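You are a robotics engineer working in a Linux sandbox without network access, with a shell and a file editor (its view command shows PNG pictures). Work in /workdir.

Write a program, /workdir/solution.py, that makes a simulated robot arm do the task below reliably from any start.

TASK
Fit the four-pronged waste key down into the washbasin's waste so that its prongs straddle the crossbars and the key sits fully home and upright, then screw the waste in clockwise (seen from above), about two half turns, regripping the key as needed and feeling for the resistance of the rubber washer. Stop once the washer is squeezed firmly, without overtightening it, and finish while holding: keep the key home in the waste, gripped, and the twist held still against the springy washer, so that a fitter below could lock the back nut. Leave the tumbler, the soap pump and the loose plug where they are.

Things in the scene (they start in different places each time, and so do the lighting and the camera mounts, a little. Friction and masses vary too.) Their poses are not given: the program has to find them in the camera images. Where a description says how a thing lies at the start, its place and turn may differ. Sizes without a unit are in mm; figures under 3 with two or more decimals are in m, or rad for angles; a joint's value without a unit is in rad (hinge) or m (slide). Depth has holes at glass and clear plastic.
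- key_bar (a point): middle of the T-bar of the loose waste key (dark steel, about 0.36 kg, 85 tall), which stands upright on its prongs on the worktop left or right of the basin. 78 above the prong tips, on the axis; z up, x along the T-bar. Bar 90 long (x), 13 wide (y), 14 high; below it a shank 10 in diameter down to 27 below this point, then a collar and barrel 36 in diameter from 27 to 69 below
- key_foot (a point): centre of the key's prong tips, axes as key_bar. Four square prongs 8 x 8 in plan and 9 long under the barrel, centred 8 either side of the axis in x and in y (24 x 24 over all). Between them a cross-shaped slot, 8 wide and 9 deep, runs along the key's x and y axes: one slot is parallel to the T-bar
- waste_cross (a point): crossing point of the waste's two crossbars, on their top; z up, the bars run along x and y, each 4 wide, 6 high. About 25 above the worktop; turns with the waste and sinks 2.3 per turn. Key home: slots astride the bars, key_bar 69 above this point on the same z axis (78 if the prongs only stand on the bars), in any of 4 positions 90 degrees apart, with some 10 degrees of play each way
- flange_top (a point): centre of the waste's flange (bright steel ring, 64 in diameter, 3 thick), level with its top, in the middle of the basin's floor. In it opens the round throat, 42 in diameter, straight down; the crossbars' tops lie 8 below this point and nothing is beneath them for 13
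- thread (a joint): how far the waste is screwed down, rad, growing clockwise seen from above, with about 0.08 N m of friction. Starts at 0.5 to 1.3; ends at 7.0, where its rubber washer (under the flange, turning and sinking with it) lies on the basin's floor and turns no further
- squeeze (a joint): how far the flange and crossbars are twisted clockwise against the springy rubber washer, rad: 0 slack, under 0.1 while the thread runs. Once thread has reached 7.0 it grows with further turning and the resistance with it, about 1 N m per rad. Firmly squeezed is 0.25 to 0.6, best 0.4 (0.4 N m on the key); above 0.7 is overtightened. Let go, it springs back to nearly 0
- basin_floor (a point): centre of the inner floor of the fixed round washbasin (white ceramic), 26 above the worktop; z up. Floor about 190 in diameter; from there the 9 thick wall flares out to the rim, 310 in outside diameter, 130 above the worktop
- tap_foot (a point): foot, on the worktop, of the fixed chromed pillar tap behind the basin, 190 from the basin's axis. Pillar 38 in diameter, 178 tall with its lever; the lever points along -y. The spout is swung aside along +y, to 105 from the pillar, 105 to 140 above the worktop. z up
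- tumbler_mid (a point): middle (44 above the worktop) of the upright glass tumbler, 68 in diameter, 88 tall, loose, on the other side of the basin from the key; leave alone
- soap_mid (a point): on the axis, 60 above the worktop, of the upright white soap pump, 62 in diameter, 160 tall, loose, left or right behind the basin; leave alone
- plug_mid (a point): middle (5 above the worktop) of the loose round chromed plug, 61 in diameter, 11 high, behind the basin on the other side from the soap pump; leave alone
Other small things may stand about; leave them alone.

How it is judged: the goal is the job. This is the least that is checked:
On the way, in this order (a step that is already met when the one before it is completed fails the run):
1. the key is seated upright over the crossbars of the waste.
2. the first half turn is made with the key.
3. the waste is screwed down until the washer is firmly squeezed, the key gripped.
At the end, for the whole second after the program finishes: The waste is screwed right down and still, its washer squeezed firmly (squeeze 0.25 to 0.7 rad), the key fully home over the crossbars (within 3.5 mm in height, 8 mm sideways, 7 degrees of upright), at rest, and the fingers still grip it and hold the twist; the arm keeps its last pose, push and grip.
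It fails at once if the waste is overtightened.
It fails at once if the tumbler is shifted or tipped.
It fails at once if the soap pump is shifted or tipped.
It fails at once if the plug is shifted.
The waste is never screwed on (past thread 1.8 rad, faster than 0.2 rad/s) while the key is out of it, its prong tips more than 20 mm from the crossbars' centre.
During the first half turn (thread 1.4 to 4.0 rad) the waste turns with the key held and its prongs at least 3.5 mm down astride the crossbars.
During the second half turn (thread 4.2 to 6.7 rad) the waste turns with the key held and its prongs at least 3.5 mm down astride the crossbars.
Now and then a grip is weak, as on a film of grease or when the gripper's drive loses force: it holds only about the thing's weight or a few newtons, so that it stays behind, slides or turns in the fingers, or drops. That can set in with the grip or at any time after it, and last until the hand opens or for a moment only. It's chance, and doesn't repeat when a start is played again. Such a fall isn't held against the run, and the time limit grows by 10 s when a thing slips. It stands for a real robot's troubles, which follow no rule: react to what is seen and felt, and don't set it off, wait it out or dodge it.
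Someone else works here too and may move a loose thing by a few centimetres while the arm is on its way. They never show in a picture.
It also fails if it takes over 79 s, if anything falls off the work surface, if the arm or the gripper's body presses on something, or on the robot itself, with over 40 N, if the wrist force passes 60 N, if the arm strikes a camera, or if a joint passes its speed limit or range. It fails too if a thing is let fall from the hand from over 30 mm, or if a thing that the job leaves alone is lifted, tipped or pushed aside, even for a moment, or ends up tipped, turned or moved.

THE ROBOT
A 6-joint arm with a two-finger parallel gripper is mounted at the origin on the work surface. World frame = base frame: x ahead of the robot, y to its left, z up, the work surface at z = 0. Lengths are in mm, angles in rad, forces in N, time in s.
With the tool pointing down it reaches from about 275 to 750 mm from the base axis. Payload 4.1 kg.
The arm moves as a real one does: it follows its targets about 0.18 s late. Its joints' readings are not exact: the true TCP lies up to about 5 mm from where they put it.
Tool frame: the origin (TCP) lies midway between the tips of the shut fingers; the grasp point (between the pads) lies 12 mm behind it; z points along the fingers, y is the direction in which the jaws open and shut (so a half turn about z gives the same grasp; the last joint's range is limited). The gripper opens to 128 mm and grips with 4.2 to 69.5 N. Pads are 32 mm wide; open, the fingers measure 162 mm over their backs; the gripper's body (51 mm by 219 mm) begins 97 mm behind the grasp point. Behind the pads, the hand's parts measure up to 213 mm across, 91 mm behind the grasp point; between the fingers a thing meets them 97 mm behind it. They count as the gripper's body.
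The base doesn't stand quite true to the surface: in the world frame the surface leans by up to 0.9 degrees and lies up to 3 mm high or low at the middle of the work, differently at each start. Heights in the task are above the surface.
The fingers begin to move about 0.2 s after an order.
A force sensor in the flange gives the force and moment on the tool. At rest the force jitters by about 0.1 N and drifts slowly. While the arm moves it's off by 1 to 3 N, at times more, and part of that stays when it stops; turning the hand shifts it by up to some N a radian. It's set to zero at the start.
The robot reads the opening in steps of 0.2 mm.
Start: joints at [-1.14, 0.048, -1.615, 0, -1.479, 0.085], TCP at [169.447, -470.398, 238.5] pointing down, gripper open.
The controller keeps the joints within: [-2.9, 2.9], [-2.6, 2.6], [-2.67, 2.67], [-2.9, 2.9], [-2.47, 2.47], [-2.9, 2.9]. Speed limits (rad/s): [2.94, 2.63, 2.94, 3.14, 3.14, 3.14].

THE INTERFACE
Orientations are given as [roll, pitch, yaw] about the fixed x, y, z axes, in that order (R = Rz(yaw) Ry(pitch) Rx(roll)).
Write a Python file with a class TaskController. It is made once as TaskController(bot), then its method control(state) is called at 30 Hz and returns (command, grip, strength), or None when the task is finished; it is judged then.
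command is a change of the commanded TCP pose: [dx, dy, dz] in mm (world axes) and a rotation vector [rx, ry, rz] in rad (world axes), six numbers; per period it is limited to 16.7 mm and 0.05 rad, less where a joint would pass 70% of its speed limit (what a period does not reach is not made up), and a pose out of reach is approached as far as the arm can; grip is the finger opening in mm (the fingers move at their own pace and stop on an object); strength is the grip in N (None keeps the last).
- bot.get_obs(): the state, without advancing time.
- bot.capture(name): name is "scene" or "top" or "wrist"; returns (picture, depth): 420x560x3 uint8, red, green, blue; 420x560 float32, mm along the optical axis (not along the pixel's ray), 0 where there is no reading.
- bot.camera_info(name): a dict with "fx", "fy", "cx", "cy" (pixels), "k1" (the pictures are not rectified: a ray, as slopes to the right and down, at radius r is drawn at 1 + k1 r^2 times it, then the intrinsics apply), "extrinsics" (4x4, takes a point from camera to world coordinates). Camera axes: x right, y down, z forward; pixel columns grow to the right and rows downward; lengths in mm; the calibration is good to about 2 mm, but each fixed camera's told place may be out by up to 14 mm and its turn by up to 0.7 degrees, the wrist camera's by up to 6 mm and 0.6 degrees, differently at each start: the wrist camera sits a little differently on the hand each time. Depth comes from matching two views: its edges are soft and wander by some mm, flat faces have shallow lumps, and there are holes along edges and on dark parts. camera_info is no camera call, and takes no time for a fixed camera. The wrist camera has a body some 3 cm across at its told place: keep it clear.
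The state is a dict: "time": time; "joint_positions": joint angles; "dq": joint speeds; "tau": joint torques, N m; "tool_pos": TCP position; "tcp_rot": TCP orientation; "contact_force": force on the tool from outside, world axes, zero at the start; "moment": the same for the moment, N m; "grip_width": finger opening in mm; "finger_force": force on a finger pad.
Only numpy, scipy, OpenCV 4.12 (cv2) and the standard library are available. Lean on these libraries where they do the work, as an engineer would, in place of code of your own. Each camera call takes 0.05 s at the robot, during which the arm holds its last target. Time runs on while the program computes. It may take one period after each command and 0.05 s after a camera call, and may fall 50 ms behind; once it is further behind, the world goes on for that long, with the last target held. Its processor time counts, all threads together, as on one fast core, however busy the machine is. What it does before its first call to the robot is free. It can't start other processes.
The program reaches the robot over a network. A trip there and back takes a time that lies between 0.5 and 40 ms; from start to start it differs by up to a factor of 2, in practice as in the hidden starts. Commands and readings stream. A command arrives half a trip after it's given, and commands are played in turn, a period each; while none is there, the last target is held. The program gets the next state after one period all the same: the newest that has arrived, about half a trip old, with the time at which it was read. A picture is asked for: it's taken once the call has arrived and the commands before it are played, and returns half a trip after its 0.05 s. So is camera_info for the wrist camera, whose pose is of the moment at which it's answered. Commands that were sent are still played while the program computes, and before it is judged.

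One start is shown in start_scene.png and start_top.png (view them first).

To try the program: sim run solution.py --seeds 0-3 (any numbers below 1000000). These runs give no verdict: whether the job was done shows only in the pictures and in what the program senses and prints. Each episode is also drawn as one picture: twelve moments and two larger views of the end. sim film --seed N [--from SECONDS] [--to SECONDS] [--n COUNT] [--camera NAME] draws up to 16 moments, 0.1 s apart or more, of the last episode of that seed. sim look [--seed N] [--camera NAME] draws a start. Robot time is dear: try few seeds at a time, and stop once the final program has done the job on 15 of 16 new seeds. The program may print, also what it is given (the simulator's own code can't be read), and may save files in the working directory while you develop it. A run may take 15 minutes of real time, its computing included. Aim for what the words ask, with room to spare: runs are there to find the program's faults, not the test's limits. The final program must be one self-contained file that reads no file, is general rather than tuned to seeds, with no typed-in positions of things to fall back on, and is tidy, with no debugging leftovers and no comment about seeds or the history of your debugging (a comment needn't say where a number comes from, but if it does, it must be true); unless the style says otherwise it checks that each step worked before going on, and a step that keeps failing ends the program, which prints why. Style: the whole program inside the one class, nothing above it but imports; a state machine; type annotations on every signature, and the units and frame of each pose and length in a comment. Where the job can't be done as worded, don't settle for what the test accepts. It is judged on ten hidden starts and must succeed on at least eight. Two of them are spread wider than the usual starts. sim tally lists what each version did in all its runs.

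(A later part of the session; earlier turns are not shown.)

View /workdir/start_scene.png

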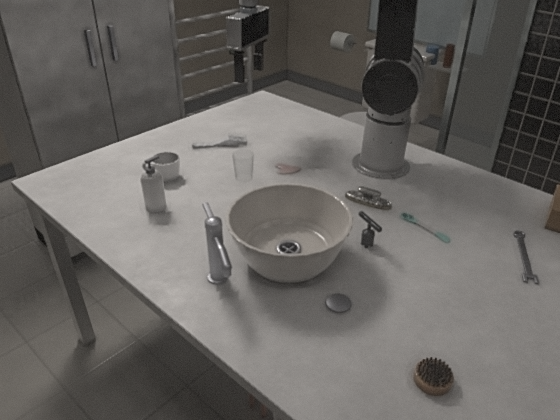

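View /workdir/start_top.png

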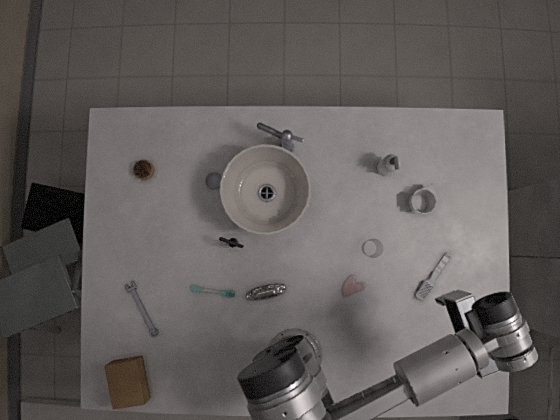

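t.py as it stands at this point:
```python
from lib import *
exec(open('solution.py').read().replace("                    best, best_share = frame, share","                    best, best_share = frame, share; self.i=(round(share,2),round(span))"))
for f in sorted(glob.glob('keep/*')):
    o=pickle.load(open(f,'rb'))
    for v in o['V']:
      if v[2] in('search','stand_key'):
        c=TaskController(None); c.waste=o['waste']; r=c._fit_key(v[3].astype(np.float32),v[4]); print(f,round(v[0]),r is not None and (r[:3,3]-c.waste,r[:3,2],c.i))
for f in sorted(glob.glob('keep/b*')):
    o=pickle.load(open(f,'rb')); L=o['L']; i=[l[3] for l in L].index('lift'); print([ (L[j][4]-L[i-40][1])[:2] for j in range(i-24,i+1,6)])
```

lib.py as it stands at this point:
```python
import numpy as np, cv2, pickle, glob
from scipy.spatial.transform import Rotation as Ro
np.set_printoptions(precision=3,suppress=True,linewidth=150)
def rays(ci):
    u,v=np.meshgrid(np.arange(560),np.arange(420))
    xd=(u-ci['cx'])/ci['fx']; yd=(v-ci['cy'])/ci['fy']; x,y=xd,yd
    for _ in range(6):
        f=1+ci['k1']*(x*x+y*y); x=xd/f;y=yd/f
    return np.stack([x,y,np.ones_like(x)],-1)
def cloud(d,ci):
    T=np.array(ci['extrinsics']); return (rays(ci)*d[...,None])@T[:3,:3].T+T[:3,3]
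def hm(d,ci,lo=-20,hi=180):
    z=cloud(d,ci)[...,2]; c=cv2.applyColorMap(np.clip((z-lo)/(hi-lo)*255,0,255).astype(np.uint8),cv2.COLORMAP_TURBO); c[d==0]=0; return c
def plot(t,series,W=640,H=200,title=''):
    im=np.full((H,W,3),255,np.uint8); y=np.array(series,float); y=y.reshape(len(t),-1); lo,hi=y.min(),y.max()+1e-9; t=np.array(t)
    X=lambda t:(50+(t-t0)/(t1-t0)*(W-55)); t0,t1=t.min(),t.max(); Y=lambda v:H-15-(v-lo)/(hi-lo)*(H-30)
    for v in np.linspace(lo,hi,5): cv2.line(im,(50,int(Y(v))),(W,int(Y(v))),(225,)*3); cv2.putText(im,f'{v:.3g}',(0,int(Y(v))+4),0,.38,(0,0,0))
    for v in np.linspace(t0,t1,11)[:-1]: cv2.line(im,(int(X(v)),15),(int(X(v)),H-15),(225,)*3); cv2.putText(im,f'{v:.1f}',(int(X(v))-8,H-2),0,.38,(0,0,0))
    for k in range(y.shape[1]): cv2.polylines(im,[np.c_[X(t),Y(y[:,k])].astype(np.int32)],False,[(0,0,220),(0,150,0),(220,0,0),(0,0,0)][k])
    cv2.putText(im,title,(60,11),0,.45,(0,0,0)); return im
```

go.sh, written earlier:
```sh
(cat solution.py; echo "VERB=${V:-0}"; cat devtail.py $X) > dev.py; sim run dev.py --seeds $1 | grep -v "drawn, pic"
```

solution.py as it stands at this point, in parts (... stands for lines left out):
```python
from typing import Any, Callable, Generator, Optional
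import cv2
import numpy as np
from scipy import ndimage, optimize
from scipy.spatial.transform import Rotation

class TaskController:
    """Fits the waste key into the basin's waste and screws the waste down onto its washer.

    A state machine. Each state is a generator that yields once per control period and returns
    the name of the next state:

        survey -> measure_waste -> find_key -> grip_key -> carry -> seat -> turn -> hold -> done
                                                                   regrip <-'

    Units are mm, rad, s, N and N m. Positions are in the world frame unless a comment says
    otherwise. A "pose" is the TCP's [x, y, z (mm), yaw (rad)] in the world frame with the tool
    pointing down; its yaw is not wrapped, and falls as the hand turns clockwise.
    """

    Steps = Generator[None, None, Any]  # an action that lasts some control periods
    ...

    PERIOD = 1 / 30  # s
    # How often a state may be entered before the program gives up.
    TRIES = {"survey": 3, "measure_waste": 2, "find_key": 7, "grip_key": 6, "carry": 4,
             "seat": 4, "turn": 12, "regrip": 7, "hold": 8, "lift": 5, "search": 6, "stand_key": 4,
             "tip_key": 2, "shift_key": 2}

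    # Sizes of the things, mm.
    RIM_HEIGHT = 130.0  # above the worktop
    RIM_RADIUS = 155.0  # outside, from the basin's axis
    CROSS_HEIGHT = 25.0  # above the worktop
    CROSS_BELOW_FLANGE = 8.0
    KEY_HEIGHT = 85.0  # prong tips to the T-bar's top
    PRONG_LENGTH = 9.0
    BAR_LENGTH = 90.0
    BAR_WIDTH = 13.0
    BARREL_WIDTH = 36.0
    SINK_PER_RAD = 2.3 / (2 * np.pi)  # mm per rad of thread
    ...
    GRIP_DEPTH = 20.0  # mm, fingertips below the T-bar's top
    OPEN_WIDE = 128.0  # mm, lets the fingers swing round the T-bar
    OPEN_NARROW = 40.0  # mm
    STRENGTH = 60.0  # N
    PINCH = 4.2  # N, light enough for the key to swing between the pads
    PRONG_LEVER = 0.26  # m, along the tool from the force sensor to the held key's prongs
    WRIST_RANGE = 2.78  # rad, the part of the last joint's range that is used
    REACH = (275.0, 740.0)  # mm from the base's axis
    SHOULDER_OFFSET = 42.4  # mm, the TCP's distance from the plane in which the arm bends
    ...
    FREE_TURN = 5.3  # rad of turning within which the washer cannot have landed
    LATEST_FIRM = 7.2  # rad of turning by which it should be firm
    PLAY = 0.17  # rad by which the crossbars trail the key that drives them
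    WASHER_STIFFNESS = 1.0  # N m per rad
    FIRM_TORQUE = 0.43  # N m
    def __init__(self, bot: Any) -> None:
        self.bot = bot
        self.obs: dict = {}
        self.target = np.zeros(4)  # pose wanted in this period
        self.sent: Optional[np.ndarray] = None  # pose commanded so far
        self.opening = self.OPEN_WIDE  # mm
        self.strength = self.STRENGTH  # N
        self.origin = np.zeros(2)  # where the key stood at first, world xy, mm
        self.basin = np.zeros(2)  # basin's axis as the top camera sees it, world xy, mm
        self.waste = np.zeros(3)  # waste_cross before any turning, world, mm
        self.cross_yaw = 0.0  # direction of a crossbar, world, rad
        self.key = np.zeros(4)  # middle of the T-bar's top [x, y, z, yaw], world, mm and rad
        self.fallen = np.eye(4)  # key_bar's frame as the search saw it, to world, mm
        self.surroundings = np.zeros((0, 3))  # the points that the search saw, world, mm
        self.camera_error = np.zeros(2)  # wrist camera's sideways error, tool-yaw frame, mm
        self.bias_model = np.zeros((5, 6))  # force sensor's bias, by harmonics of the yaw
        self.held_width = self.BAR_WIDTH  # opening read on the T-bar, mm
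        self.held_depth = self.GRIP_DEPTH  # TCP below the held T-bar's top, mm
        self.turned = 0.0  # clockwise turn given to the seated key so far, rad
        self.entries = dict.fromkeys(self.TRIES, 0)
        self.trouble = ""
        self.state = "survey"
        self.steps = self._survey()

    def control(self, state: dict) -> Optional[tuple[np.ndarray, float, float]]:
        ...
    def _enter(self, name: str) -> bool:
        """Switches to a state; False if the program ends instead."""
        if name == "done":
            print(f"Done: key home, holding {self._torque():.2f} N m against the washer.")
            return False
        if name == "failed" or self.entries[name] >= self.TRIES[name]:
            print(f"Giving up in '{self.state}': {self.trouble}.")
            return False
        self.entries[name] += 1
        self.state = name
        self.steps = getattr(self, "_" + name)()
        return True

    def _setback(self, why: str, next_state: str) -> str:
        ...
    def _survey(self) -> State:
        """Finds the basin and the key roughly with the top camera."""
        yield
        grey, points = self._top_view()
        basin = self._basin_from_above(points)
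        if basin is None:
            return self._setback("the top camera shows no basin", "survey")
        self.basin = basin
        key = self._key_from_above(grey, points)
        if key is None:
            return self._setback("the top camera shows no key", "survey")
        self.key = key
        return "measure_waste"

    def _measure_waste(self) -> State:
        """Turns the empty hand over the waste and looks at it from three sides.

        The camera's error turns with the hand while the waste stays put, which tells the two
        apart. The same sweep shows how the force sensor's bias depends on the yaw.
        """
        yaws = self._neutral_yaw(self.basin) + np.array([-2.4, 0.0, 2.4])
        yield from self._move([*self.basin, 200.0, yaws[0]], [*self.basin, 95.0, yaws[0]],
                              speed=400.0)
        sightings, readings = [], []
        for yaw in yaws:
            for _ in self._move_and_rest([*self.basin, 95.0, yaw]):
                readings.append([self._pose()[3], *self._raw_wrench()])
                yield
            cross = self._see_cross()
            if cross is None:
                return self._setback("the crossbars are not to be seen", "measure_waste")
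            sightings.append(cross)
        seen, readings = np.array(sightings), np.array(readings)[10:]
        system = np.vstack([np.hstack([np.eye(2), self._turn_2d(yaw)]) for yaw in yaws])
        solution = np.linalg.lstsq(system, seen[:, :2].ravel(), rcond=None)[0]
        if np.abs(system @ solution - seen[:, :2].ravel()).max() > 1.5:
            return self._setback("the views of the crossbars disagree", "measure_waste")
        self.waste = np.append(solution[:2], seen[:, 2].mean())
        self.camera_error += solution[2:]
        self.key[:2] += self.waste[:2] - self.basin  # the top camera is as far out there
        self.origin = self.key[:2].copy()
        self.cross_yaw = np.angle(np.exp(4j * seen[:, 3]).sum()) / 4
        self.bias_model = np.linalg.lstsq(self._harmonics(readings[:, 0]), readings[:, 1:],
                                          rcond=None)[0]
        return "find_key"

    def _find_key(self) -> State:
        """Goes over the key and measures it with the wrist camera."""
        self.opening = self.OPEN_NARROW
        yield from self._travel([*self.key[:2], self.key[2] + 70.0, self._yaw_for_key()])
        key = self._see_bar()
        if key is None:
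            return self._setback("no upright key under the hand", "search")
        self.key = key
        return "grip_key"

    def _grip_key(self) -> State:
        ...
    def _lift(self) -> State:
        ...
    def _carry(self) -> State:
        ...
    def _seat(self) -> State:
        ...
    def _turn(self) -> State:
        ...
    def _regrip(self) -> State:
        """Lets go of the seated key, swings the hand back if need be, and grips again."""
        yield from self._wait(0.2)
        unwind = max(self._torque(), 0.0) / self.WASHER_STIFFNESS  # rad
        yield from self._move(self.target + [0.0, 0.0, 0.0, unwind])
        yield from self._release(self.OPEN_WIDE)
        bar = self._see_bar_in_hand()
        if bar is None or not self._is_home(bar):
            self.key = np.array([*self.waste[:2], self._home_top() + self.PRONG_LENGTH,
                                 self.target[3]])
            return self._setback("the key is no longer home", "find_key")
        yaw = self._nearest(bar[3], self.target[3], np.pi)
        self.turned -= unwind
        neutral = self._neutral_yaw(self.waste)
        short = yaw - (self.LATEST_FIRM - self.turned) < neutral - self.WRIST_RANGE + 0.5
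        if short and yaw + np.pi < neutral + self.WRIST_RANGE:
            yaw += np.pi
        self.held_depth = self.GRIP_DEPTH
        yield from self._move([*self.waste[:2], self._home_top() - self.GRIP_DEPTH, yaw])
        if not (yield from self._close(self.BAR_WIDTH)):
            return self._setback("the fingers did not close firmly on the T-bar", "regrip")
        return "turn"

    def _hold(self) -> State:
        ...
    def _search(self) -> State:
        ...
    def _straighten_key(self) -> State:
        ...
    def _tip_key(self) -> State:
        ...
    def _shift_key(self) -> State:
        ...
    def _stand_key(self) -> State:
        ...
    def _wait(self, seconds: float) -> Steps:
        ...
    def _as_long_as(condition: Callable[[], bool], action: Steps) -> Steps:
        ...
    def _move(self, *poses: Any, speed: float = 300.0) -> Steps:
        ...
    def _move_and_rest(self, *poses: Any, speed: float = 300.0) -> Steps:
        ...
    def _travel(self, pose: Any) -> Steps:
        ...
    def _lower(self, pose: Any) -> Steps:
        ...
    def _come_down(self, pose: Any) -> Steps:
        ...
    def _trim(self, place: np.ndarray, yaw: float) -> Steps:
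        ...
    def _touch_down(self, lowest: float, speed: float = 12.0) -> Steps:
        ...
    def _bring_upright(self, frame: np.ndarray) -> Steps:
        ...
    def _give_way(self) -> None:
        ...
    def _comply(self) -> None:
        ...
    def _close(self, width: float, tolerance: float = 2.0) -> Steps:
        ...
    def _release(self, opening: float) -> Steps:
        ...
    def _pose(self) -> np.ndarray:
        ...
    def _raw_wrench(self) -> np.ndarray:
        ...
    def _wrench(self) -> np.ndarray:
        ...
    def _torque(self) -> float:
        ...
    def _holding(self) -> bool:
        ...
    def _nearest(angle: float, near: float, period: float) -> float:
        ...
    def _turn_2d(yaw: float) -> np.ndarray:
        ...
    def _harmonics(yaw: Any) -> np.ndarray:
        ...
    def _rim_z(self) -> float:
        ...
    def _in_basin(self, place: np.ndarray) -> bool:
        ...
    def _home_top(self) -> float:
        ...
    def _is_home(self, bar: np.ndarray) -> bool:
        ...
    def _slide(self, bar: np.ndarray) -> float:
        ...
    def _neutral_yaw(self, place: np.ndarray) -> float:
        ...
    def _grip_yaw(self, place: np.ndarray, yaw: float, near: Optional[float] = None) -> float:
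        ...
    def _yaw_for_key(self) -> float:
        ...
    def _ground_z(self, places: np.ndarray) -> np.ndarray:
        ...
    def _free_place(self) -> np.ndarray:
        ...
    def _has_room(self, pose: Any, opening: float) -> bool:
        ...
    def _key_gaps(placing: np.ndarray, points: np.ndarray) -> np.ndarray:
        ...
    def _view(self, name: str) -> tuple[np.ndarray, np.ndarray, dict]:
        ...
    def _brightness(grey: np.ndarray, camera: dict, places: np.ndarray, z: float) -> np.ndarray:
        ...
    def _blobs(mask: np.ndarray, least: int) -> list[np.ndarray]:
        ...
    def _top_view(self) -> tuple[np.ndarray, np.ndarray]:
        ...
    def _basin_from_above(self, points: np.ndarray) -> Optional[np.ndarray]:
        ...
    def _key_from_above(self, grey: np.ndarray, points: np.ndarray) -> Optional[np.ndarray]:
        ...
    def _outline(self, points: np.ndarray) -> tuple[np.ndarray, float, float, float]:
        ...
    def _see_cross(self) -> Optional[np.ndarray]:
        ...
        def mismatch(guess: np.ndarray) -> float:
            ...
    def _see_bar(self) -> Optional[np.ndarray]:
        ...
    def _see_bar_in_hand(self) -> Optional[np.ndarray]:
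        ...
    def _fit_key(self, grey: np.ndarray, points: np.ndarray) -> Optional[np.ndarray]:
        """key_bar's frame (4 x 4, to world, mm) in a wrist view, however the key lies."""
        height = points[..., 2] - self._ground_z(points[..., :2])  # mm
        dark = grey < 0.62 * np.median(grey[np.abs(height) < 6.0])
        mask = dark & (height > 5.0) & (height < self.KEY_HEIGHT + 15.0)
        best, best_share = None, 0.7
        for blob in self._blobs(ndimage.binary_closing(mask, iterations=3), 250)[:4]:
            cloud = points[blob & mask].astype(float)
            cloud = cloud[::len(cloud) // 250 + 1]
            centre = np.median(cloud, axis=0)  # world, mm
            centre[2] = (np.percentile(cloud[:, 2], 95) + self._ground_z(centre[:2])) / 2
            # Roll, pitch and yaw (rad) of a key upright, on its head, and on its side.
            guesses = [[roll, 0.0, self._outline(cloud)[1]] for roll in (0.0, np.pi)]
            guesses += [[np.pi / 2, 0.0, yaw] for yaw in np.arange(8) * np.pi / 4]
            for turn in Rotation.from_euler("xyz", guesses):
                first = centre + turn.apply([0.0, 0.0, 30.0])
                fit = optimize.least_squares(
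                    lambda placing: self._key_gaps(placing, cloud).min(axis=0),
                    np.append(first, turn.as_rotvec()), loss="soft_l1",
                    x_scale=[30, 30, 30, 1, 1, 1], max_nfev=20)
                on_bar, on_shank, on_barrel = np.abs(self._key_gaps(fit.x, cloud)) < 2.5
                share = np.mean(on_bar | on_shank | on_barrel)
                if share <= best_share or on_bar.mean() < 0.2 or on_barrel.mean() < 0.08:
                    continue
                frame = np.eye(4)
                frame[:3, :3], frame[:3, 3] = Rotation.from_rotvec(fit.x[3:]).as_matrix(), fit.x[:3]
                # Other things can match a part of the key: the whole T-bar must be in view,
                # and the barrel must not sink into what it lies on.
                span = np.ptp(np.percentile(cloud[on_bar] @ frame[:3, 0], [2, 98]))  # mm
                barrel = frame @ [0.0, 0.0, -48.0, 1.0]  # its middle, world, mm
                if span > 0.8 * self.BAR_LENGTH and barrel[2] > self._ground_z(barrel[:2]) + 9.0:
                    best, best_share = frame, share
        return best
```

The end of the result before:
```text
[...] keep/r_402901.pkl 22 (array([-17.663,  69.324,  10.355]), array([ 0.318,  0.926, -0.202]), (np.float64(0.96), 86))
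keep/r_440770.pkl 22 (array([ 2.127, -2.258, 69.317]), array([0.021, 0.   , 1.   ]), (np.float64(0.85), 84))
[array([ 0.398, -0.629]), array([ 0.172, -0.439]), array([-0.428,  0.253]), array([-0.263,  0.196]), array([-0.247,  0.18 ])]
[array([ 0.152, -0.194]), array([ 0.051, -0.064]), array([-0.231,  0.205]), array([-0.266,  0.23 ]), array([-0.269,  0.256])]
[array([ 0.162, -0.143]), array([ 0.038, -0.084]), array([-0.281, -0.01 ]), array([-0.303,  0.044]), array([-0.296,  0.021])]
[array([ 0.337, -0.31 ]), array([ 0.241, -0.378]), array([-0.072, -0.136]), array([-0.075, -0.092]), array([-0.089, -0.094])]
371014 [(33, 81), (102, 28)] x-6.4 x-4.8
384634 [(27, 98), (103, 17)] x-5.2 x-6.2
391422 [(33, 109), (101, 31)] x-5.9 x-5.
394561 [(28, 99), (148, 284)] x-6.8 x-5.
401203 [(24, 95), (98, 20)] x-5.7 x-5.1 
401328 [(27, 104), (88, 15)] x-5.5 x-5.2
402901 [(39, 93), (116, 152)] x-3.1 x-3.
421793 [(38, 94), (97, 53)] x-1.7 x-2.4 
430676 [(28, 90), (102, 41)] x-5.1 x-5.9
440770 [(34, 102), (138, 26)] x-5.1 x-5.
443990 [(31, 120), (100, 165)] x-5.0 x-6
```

```bash
cd /workdir; sed -i 's/on_bar.mean() < 0.2 /on_bar.mean() < 0.1 /; s/best, best_share = None, 0.7/best, best_share = None, 0.62/; s/None, 80.0/None, 72.0/' solution.py; python3 t.py | grep -E "miss|401203|402901.pkl 44"
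cat > inj_weak.py <<'E'
_C=TaskController
class TaskController(_C):
    def _enter(s,n):
        if n=='carry' and s.tag==443990 and not s.entries['carry']: s.waste[:2]+=[2.5,2.0]; print('inject offset')
        return super()._enter(n)
    def control(s,st):
        r=super().control(st)
        if r is None: return r
        trig={371014:s.state=='turn' and s.turned>2, 430676:s.state=='turn' and s.turned>5 and s._torque()>0.33}.get(s.tag,False)
        if trig and not hasattr(s,'weak'): s.weak=True; print('inject weak',st['time'])
        if getattr(s,'weak',0):
            if r[1]>5: s.weak=False
            else: return r[0],r[1],4.2
        return r
E
X=inj_weak.py sh go.sh 7,8,10;  X=inj_drop.py sh go.sh 2,6
```

```text
keep/b_401203.pkl 29 False
keep/b_402901.pkl 44 (array([61.9  , 15.167, 89.147]), array([-0.065, -0.019,  0.998]), (np.float64(0.69), 82))
keep/miss.pkl 21 False
keep/miss.pkl 22 (array([29.335, 47.755,  8.349]), array([ 0.001,  0.023, -1.   ]), (np.float64(0.63), 89))
keep/miss.pkl 24 False
keep/r_401203.pkl 24 (array([ -72.518, -244.152,  -18.523]), array([ 0.505, -0.832, -0.229]), (np.float64(0.91), 84))
seed 7: ran (44.59 s, 0.05 s of it while the program computed)
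  peaks (forces smoothed over 0.04 s; joint_speed as a share of its limit): {'wrist_N': 16.55, 'joint_speed': 0.53}
  printed:
    seat dz 0.58 [ 0.22 -0.09] cam [-0.43  0.93] waste [516.11   4.17  26.82] w 12.81
    inject weak 26.2
    26.2 s, turn: the key slips in the fingers
    Done: key home, holding 0.43 N m against the washer.
    tag 371014 measure_waste@0.0 find_key@10.1 grip_key@12.4 lift@16.1 [sl -0.1 h -7.6 y -0.02] carry@16.9 [sl 0.1 h 38.3 y -0.01] seat@21.0 [sl 0.0 h 0.6 y -0.01] turn@23.5 regrip@26.2 [sl -0.1 h 0.6 y 0.03] turn@28.7 regrip@32.4 [sl 1.1 h 0.6 y 0.01] turn@38.2 hold@42.5 [sl 0.7 h 0.9 y -0.01] done@43.3 turned 6.84 endoff [ 0.13 -0.5   0.14] [-3.53  2.63  6.63  0.84  0.85  0.43]
seed 8: ran (50.94 s)
  peaks (forces smoothed over 0.04 s; joint_speed as a share of its limit): {'wrist_N': 17.88, 'joint_speed': 0.56}; upsets: ['key was moved 16 mm at 11.7 s']
  printed:
    seat dz 0.64 [ 0.35 -0.02] cam [-0.92  0.96] waste [522.7  -52.15  25.53] w 12.81
    inject weak 40.7333
    40.8 s, turn: the key slips in the fingers
    Done: key home, holding 0.41 N m against the washer.
    tag 430676 measure_waste@0.0 find_key@9.9 grip_key@12.7 lift@16.4 [sl -0.1 h -4.8 y -0.01] carry@17.2 [sl 0.2 h 38.0 y -0.01] seat@22.1 [sl 0.0 h 0.7 y -0.02] turn@24.7 regrip@29.3 [sl -0.5 h 0.6 y 0.01] turn@35.1 regrip@40.8 [sl 0.6 h 0.7 y 0.33] turn@47.1 hold@48.9 [sl 0.2 h 0.9 y -0.01] done@49.6 turned 7.24 endoff [-0.08  0.03  0.72] [ 0.38 -1.37  2.58 -0.39 -0.18  0.41]
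seed 10: ran (43.74 s, 0.05 s of it while the program computed)
  peaks (forces smoothed over 0.04 s; joint_speed as a share of its limit): {'wrist_N': 13.45, 'joint_speed': 0.49}
  printed:
    inject offset
    seat dz 0.45 [ 0.3  -0.12] cam [-2.68  4.03] waste [589.06   4.24  22.3 ] w 12.81
    Done: key home, holding 0.42 N m against the washer.
    tag 443990 measure_waste@0.0 find_key@10.3 grip_key@14.4 lift@18.1 [sl -0.2 h -3.9 y -0.01] carry@18.9 [sl -0.0 h 38.1 y -0.01] seat@23.7 [sl 0.0 h 0.5 y -0.00] turn@26.4 regrip@30.9 [sl -1.2 h 0.5 y 0.04] turn@36.7 hold@41.7 [sl 0.2 h 1.1 y -0.00] done@42.4 turned 6.42 endoff [-3.35 -3.97  0.9 ] [-2.39  1.61 -4.41  0.53  0.84  0.42]
3 run
seed 2: ran (72.03 s, 1.14 s of it while the program computed)
  peaks (forces smoothed over 0.04 s; joint_speed as a share of its limit): {'wrist_N': 17.22, 'joint_speed': 0.52}; upsets: ['key was moved 19 mm at 12.9 s']
  printed:
    inject drop 3 21.125
    21.7 s, carry: the key dropped from the fingers
    whole 22.9 None
    whole 24.8 None
    whole 26.7 (array([ -56.35, -302.64,   -7.38]), array([-1.  , -0.1 , -0.01]), array([-0.1 ,  1.  ,  0.03]))
    whole 34.9 (array([ -58.43, -289.75,   54.52]), array([-1.  , -0.09, -0.01]), array([-0.01,  0.05,  1.  ]))
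    whole 38.7 (array([ -56.55, -301.95,   50.32]), array([-1.  , -0.09, -0.  ]), array([-0.,  0.,  1.]))
    seat dz 0.43 [ 0.24 -0.05] cam [-3.61 -1.91] waste [536.05 -20.19  22.43] w 12.81
    Done: key home, holding 0.42 N m against the washer.
    tag 401203 measure_waste@0.0 find_key@10.0 grip_key@14.8 lift@18.6 [sl -0.1 h -7.3 y -0.01] carry@19.3 search@21.7 stand_key@26.7 search@37.2 find_key@38.7 grip_key@41.9 lift@45.7 [sl -0.2 h -7.7 y -0.01] carry@46.4 [sl -0.0 h 38.1 y -0.01] seat@51.5 [sl 0.1 h 0.5 y -0.01] turn@54.0 regrip@58.6 [sl -0.3 h 0.5 y 0.01] turn@64.5 hold@69.9 [sl 0.7 h 0.9 y -0.01] done@70.7 turned 6.68 endoff [ 0.39 -0.61  0.11] [-0.77  3.99  5.    1.2   0.22  0.42]
seed 6: ran (45.21 s, 0.09 s of it while the program computed)
  peaks (forces smoothed over 0.04 s; joint_speed as a share of its limit): {'wrist_N': 6.44, 'joint_speed': 0.57}
  printed:
    inject drop 2 19.5083
    20.0 s, carry: the key dropped from the fingers
    whole 21.4 (array([ 2.83, -0.73, 69.51]), array([-0.78,  0.63,  0.01]), array([ 0.01, -0.01,  1.  ]))
    Done: key home, holding 0.41 N m against the washer.
    tag 440770 measure_waste@0.0 find_key@10.3 grip_key@13.0 lift@16.7 [sl -0.2 h -2.9 y -0.01] carry@17.4 search@20.0 find_key@21.4 grip_key@22.9 turn@26.6 regrip@31.1 [sl 0.0 h 0.6 y 0.03] turn@36.9 hold@43.1 [sl 0.3 h 1.0 y -0.00] done@43.9 turned 7.03 endoff [0.13 0.5  0.65] [ 0.66  0.13  6.13  0.07 -0.07  0.41]
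2 run
```

```bash
cd /workdir; python3 - <<'E'
s=open('solution.py').read()
def rep(a,b):
    global s
    assert a in s,a
    s=s.replace(a,b)
rep("None, 0.62","None, 0.58")
rep("        self.turned -= unwind\n","        self.turned -= unwind + yaw - self.target[3]\n")
rep('''        self.key = key
        return "measure_waste"''','''        self.key = key
        raised = points[points[..., 2] > 7.0][:, :2]  # world xy, mm
        self.others = raised[(np.linalg.norm(raised - basin, axis=1) > self.RIM_RADIUS + 25.0)
                             & (np.linalg.norm(raised - key[:2], axis=1) > 70.0)]
        return "measure_waste"''')
rep('''        self.key[:2] += self.waste[:2] - self.basin  # the top camera is as far out there
''','''        correction = self.waste[:2] - self.basin  # of what the top camera saw, world xy, mm
        self.key[:2] += correction
        self.others += correction
''')
rep('''        self.basin = np.zeros(2)''','''        self.others = np.zeros((0, 2))  # points of the things to leave alone, world xy, mm
        self.basin = np.zeros(2)''')
rep('''            centre[2] = (np.perc''','''            if np.count_nonzero(np.linalg.norm(self.others - centre[:2], axis=1) < 20.0) > 45:
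                continue
            centre[2] = (np.perc''')
rep('''        survey -> measure_waste -> find_key -> grip_key -> carry -> seat -> turn -> hold -> done
                                                                   regrip <-'
''','''        survey -> measure_waste -> find_key -> grip_key -> lift -> carry -> seat
               -> turn -> regrip -> turn -> hold -> done

    A key that slips is gripped again. One that is lost is looked for (search) and, if need be,
    put back on its prongs (straighten_key, tip_key, shift_key, stand_key).
''')
a=s.index("    TRIES = "); b=s.index("    # Sizes of")
s=s[:a]+'''    TRIES = {"survey": 3, "measure_waste": 2, "find_key": 6, "grip_key": 7, "lift": 5, "carry": 4,
             "seat": 3, "turn": 10, "regrip": 7, "hold": 6, "search": 7, "straighten_key": 2,
             "tip_key": 2, "shift_key": 2, "stand_key": 4}

'''+s[b:]
rep('''            print(f"Done: key home, holding {self._torque():.2f} N m against the washer.")''','''            print(f"Done: key home and turned by {self.turned:.1f} rad, "
                  f"holding {self._torque():.2f} N m against the washer.")''')
open('solution.py','w').write(s)
E
cat > inj_lean.py <<'E'
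_C=TaskController
class TaskController(_C):
    def _seat(s):
        if s.entries['seat']==1 and s.tag!=371014:
            o=s._turn_2d(s.target[3])@([4,17] if s.tag==384634 else [17,6])
            yield from s._move_and_rest(s.target+[*o,0,0]); yield from s._release(128); s.key[:2]=s.target[:2]; print('inject lean'); return 'search'
        return (yield from super()._seat())
    def control(s,st):
        r=super().control(st)
        if r is None: return r
        if s.tag==371014 and s.state=='seat' and not hasattr(s,'weak'): s.weak=True; print('inject weak',st['time'])
        if getattr(s,'weak',0):
            if r[1]>5: s.weak=False
            else: return r[0],r[1],4.2
        return r
E
X=inj_lean.py sh go.sh 7,11,12
```

```text
seed 7: ran (44.38 s)
  peaks (forces smoothed over 0.04 s; joint_speed as a share of its limit): {'wrist_N': 8.78, 'joint_speed': 0.53}
  printed:
    inject weak 20.9083
    23.5 s, seat: the key has slid in the fingers
    seat dz 0.32 [ 0.27 -0.13] cam [-0.4  1. ] waste [516.16   4.19  26.86] w 12.81
    Done: key home and turned by 7.0 rad, holding 0.42 N m against the washer.
    tag 371014 measure_waste@0.0 find_key@10.0 grip_key@12.4 lift@16.1 [sl -0.1 h -7.5 y -0.01] carry@16.9 [sl -0.0 h 38.3 y -0.01] seat@20.9 [sl 0.3 h 0.6 y -0.01] regrip@23.5 [sl 0.3 h 0.5 y 0.00] turn@25.8 regrip@30.3 [sl 1.6 h 0.6 y 0.02] turn@36.1 hold@42.3 [sl 0.7 h 0.9 y -0.01] done@43.1 turned 6.96 endoff [-0.38 -0.14  0.11] [-0.25  0.3   5.48  0.29 -0.02  0.42]
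seed 11: ran (82.36 s, 0.67 s of it while the program computed)
  peaks (forces smoothed over 0.04 s; joint_speed as a share of its limit): {'wrist_N': 19.36, 'joint_speed': 0.62}
  printed:
    inject lean
    seat dz 21.21 [-16.43  -5.16] cam [-4.29 -3.29] waste [458.55 -11.93  18.87] w 12.626999999999999
    whole 25.3 (array([76.43, 49.61, 10.45]), array([-0.52,  0.86,  0.01]), array([ 0.84,  0.51, -0.2 ]))
    25.3 s, stand_key: the fallen key lies too close to something
    whole 37.1 (array([ 0.37, -2.48, 14.9 ]), array([-0.52,  0.85, -0.02]), array([ 0.85,  0.52, -0.07]))
    whole 45.1 None
    whole 48.7 (array([51.5 , 31.65, 79.11]), array([-0.52,  0.85, -0.03]), array([0.01, 0.04, 1.  ]))
    seat dz 0.73 [ 0.34 -0.12] cam [-4.29 -3.29] waste [458.55 -11.93  18.87] w 12.626999999999999
    71.9 s, regrip: the fingers did not close firmly on the T-bar
    Done: key home and turned by 6.9 rad, holding 0.42 N m against the washer.
    tag 384634 measure_waste@0.0 find_key@9.8 grip_key@12.7 lift@16.5 [sl 0.1 h -6.9 y -0.01] carry@17.2 [sl 0.2 h 38.4 y -0.01] seat@22.3 search@23.9 stand_key@25.3 shift_key@25.3 search@35.5 stand_key@37.1 search@47.2 find_key@48.7 grip_key@51.7 lift@55.4 [sl 0.1 h 21.9 y -0.01] carry@56.1 [sl 0.2 h 36.6 y -0.01] seat@58.9 [sl -0.0 h 0.7 y -0.01] turn@61.4 regrip@66.0 [sl -0.2 h 0.8 y 0.04] regrip@71.9 [sl 0.7 h 0.7 y -0.00] turn@74.1 hold@80.2 [sl 0.9 h 1.2 y -0.01] done@81.0 turned 6.92 endoff [0.79 1.03 0.23] [-2.8   0.03  5.59 -0.17  0.76  0.42]
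seed 12: ran (78.95 s, 0.6 s of it while the program computed)
  peaks (forces smoothed over 0.04 s; joint_speed as a share of its limit): {'wrist_N': 56.5, 'joint_speed': 0.57}
  printed:
    inject lean
    seat dz 21.75 [-6.4  16.16] cam [2.5  0.79] waste [485.7  -47.05  29.96] w 12.81
    whole 25.8 (array([-10.78, -55.71,  45.38]), array([-0.2 ,  0.48,  0.85]), array([-0.08, -0.87,  0.48]))
    whole 34.3 (array([-27.4 , -10.55,  15.16]), array([0.98, 0.15, 0.13]), array([ 0.16, -0.98, -0.07]))
    whole 43.4 (array([-9.79, 57.58, 90.87]), array([ 0.96,  0.29, -0.  ]), array([-0.04,  0.13,  0.99]))
    whole 48.0 (array([-5.19, 46.27, 79.12]), array([-0.96, -0.28,  0.  ]), array([-0.01,  0.04,  1.  ]))
    seat dz 0.45 [0.36 0.07] cam [2.5  0.79] waste [485.7  -47.05  29.96] w 12.81
    Done: key home and turned by 6.3 rad, holding 0.42 N m against the washer.
    tag 391422 measure_waste@0.0 find_key@9.8 grip_key@13.7 lift@17.4 [sl -0.3 h -1.6 y -0.01] carry@18.2 [sl -0.1 h 38.2 y -0.00] seat@22.8 search@24.3 stand_key@25.8 search@32.7 stand_key@34.3 search@46.5 find_key@48.0 grip_key@50.7 lift@54.5 [sl -0.1 h 21.4 y -0.00] carry@55.2 [sl 0.0 h 37.4 y -0.00] seat@58.9 [sl 0.1 h 0.5 y -0.00] turn@61.5 regrip@66.2 [sl 0.6 h 0.5 y 0.01] turn@72.1 hold@76.8 [sl 0.0 h 0.8 y -0.00] done@77.6 turned 6.32 endoff [-0.15  1.61  0.75] [ 0.19 -2.01  6.27 -0.58  0.05  0.42]
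3 run
```

```bash
cd /workdir; python3 -c "
from lib import *
o=pickle.load(open('d/r_391422.pkl','rb'))
for l in o['L']:
    if np.linalg.norm(l[2][:3])>22: print(round(l[0]['time'],2),l[3],l[4]-[*o['waste'],0],round(l[1][2]-o['waste'][2],1),l[2][:3],l[0]['grip_width'])
" | head -30
```

```text
32.13 stand_key [-10.808 -54.858  35.253   0.384] 34.6 [-5.183 13.729 25.913] 57.645
32.17 stand_key [-11.454 -54.964  35.264   0.385] 34.6 [-7.894 -0.127 22.585] 46.665
32.2 stand_key [-11.229 -56.198  35.734   0.385] 34.6 [-6.824 -0.745 40.939] 36.051
32.23 stand_key [-10.842 -56.845  36.267   0.386] 34.6 [-12.515   0.151  51.11 ] 32.757
32.27 stand_key [-10.7   -56.994  36.825   0.386] 34.6 [-13.359   0.931  41.794] 31.659
32.3 stand_key [-10.79  -57.573  37.513   0.386] 34.6 [-17.617  -4.53   57.203] 30.378000000000004
32.33 stand_key [-11.105 -58.263  37.977   0.386] 34.6 [-17.618  -7.422  41.387] 30.561
32.37 stand_key [-11.426 -58.398  38.005   0.386] 34.6 [-16.668  -5.101  33.262] 34.404
32.4 stand_key [-11.588 -58.304  37.733   0.386] 34.6 [-13.786  -4.034  24.976] 39.894
33.0 search [-13.061 -53.764  37.587   0.384] 71.3 [-0.309 24.436 -9.067] 116.388
33.03 search [-14.3   -52.107  39.489   0.383] 79.0 [ -1.107  25.189 -10.658] 121.51200000000001
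```

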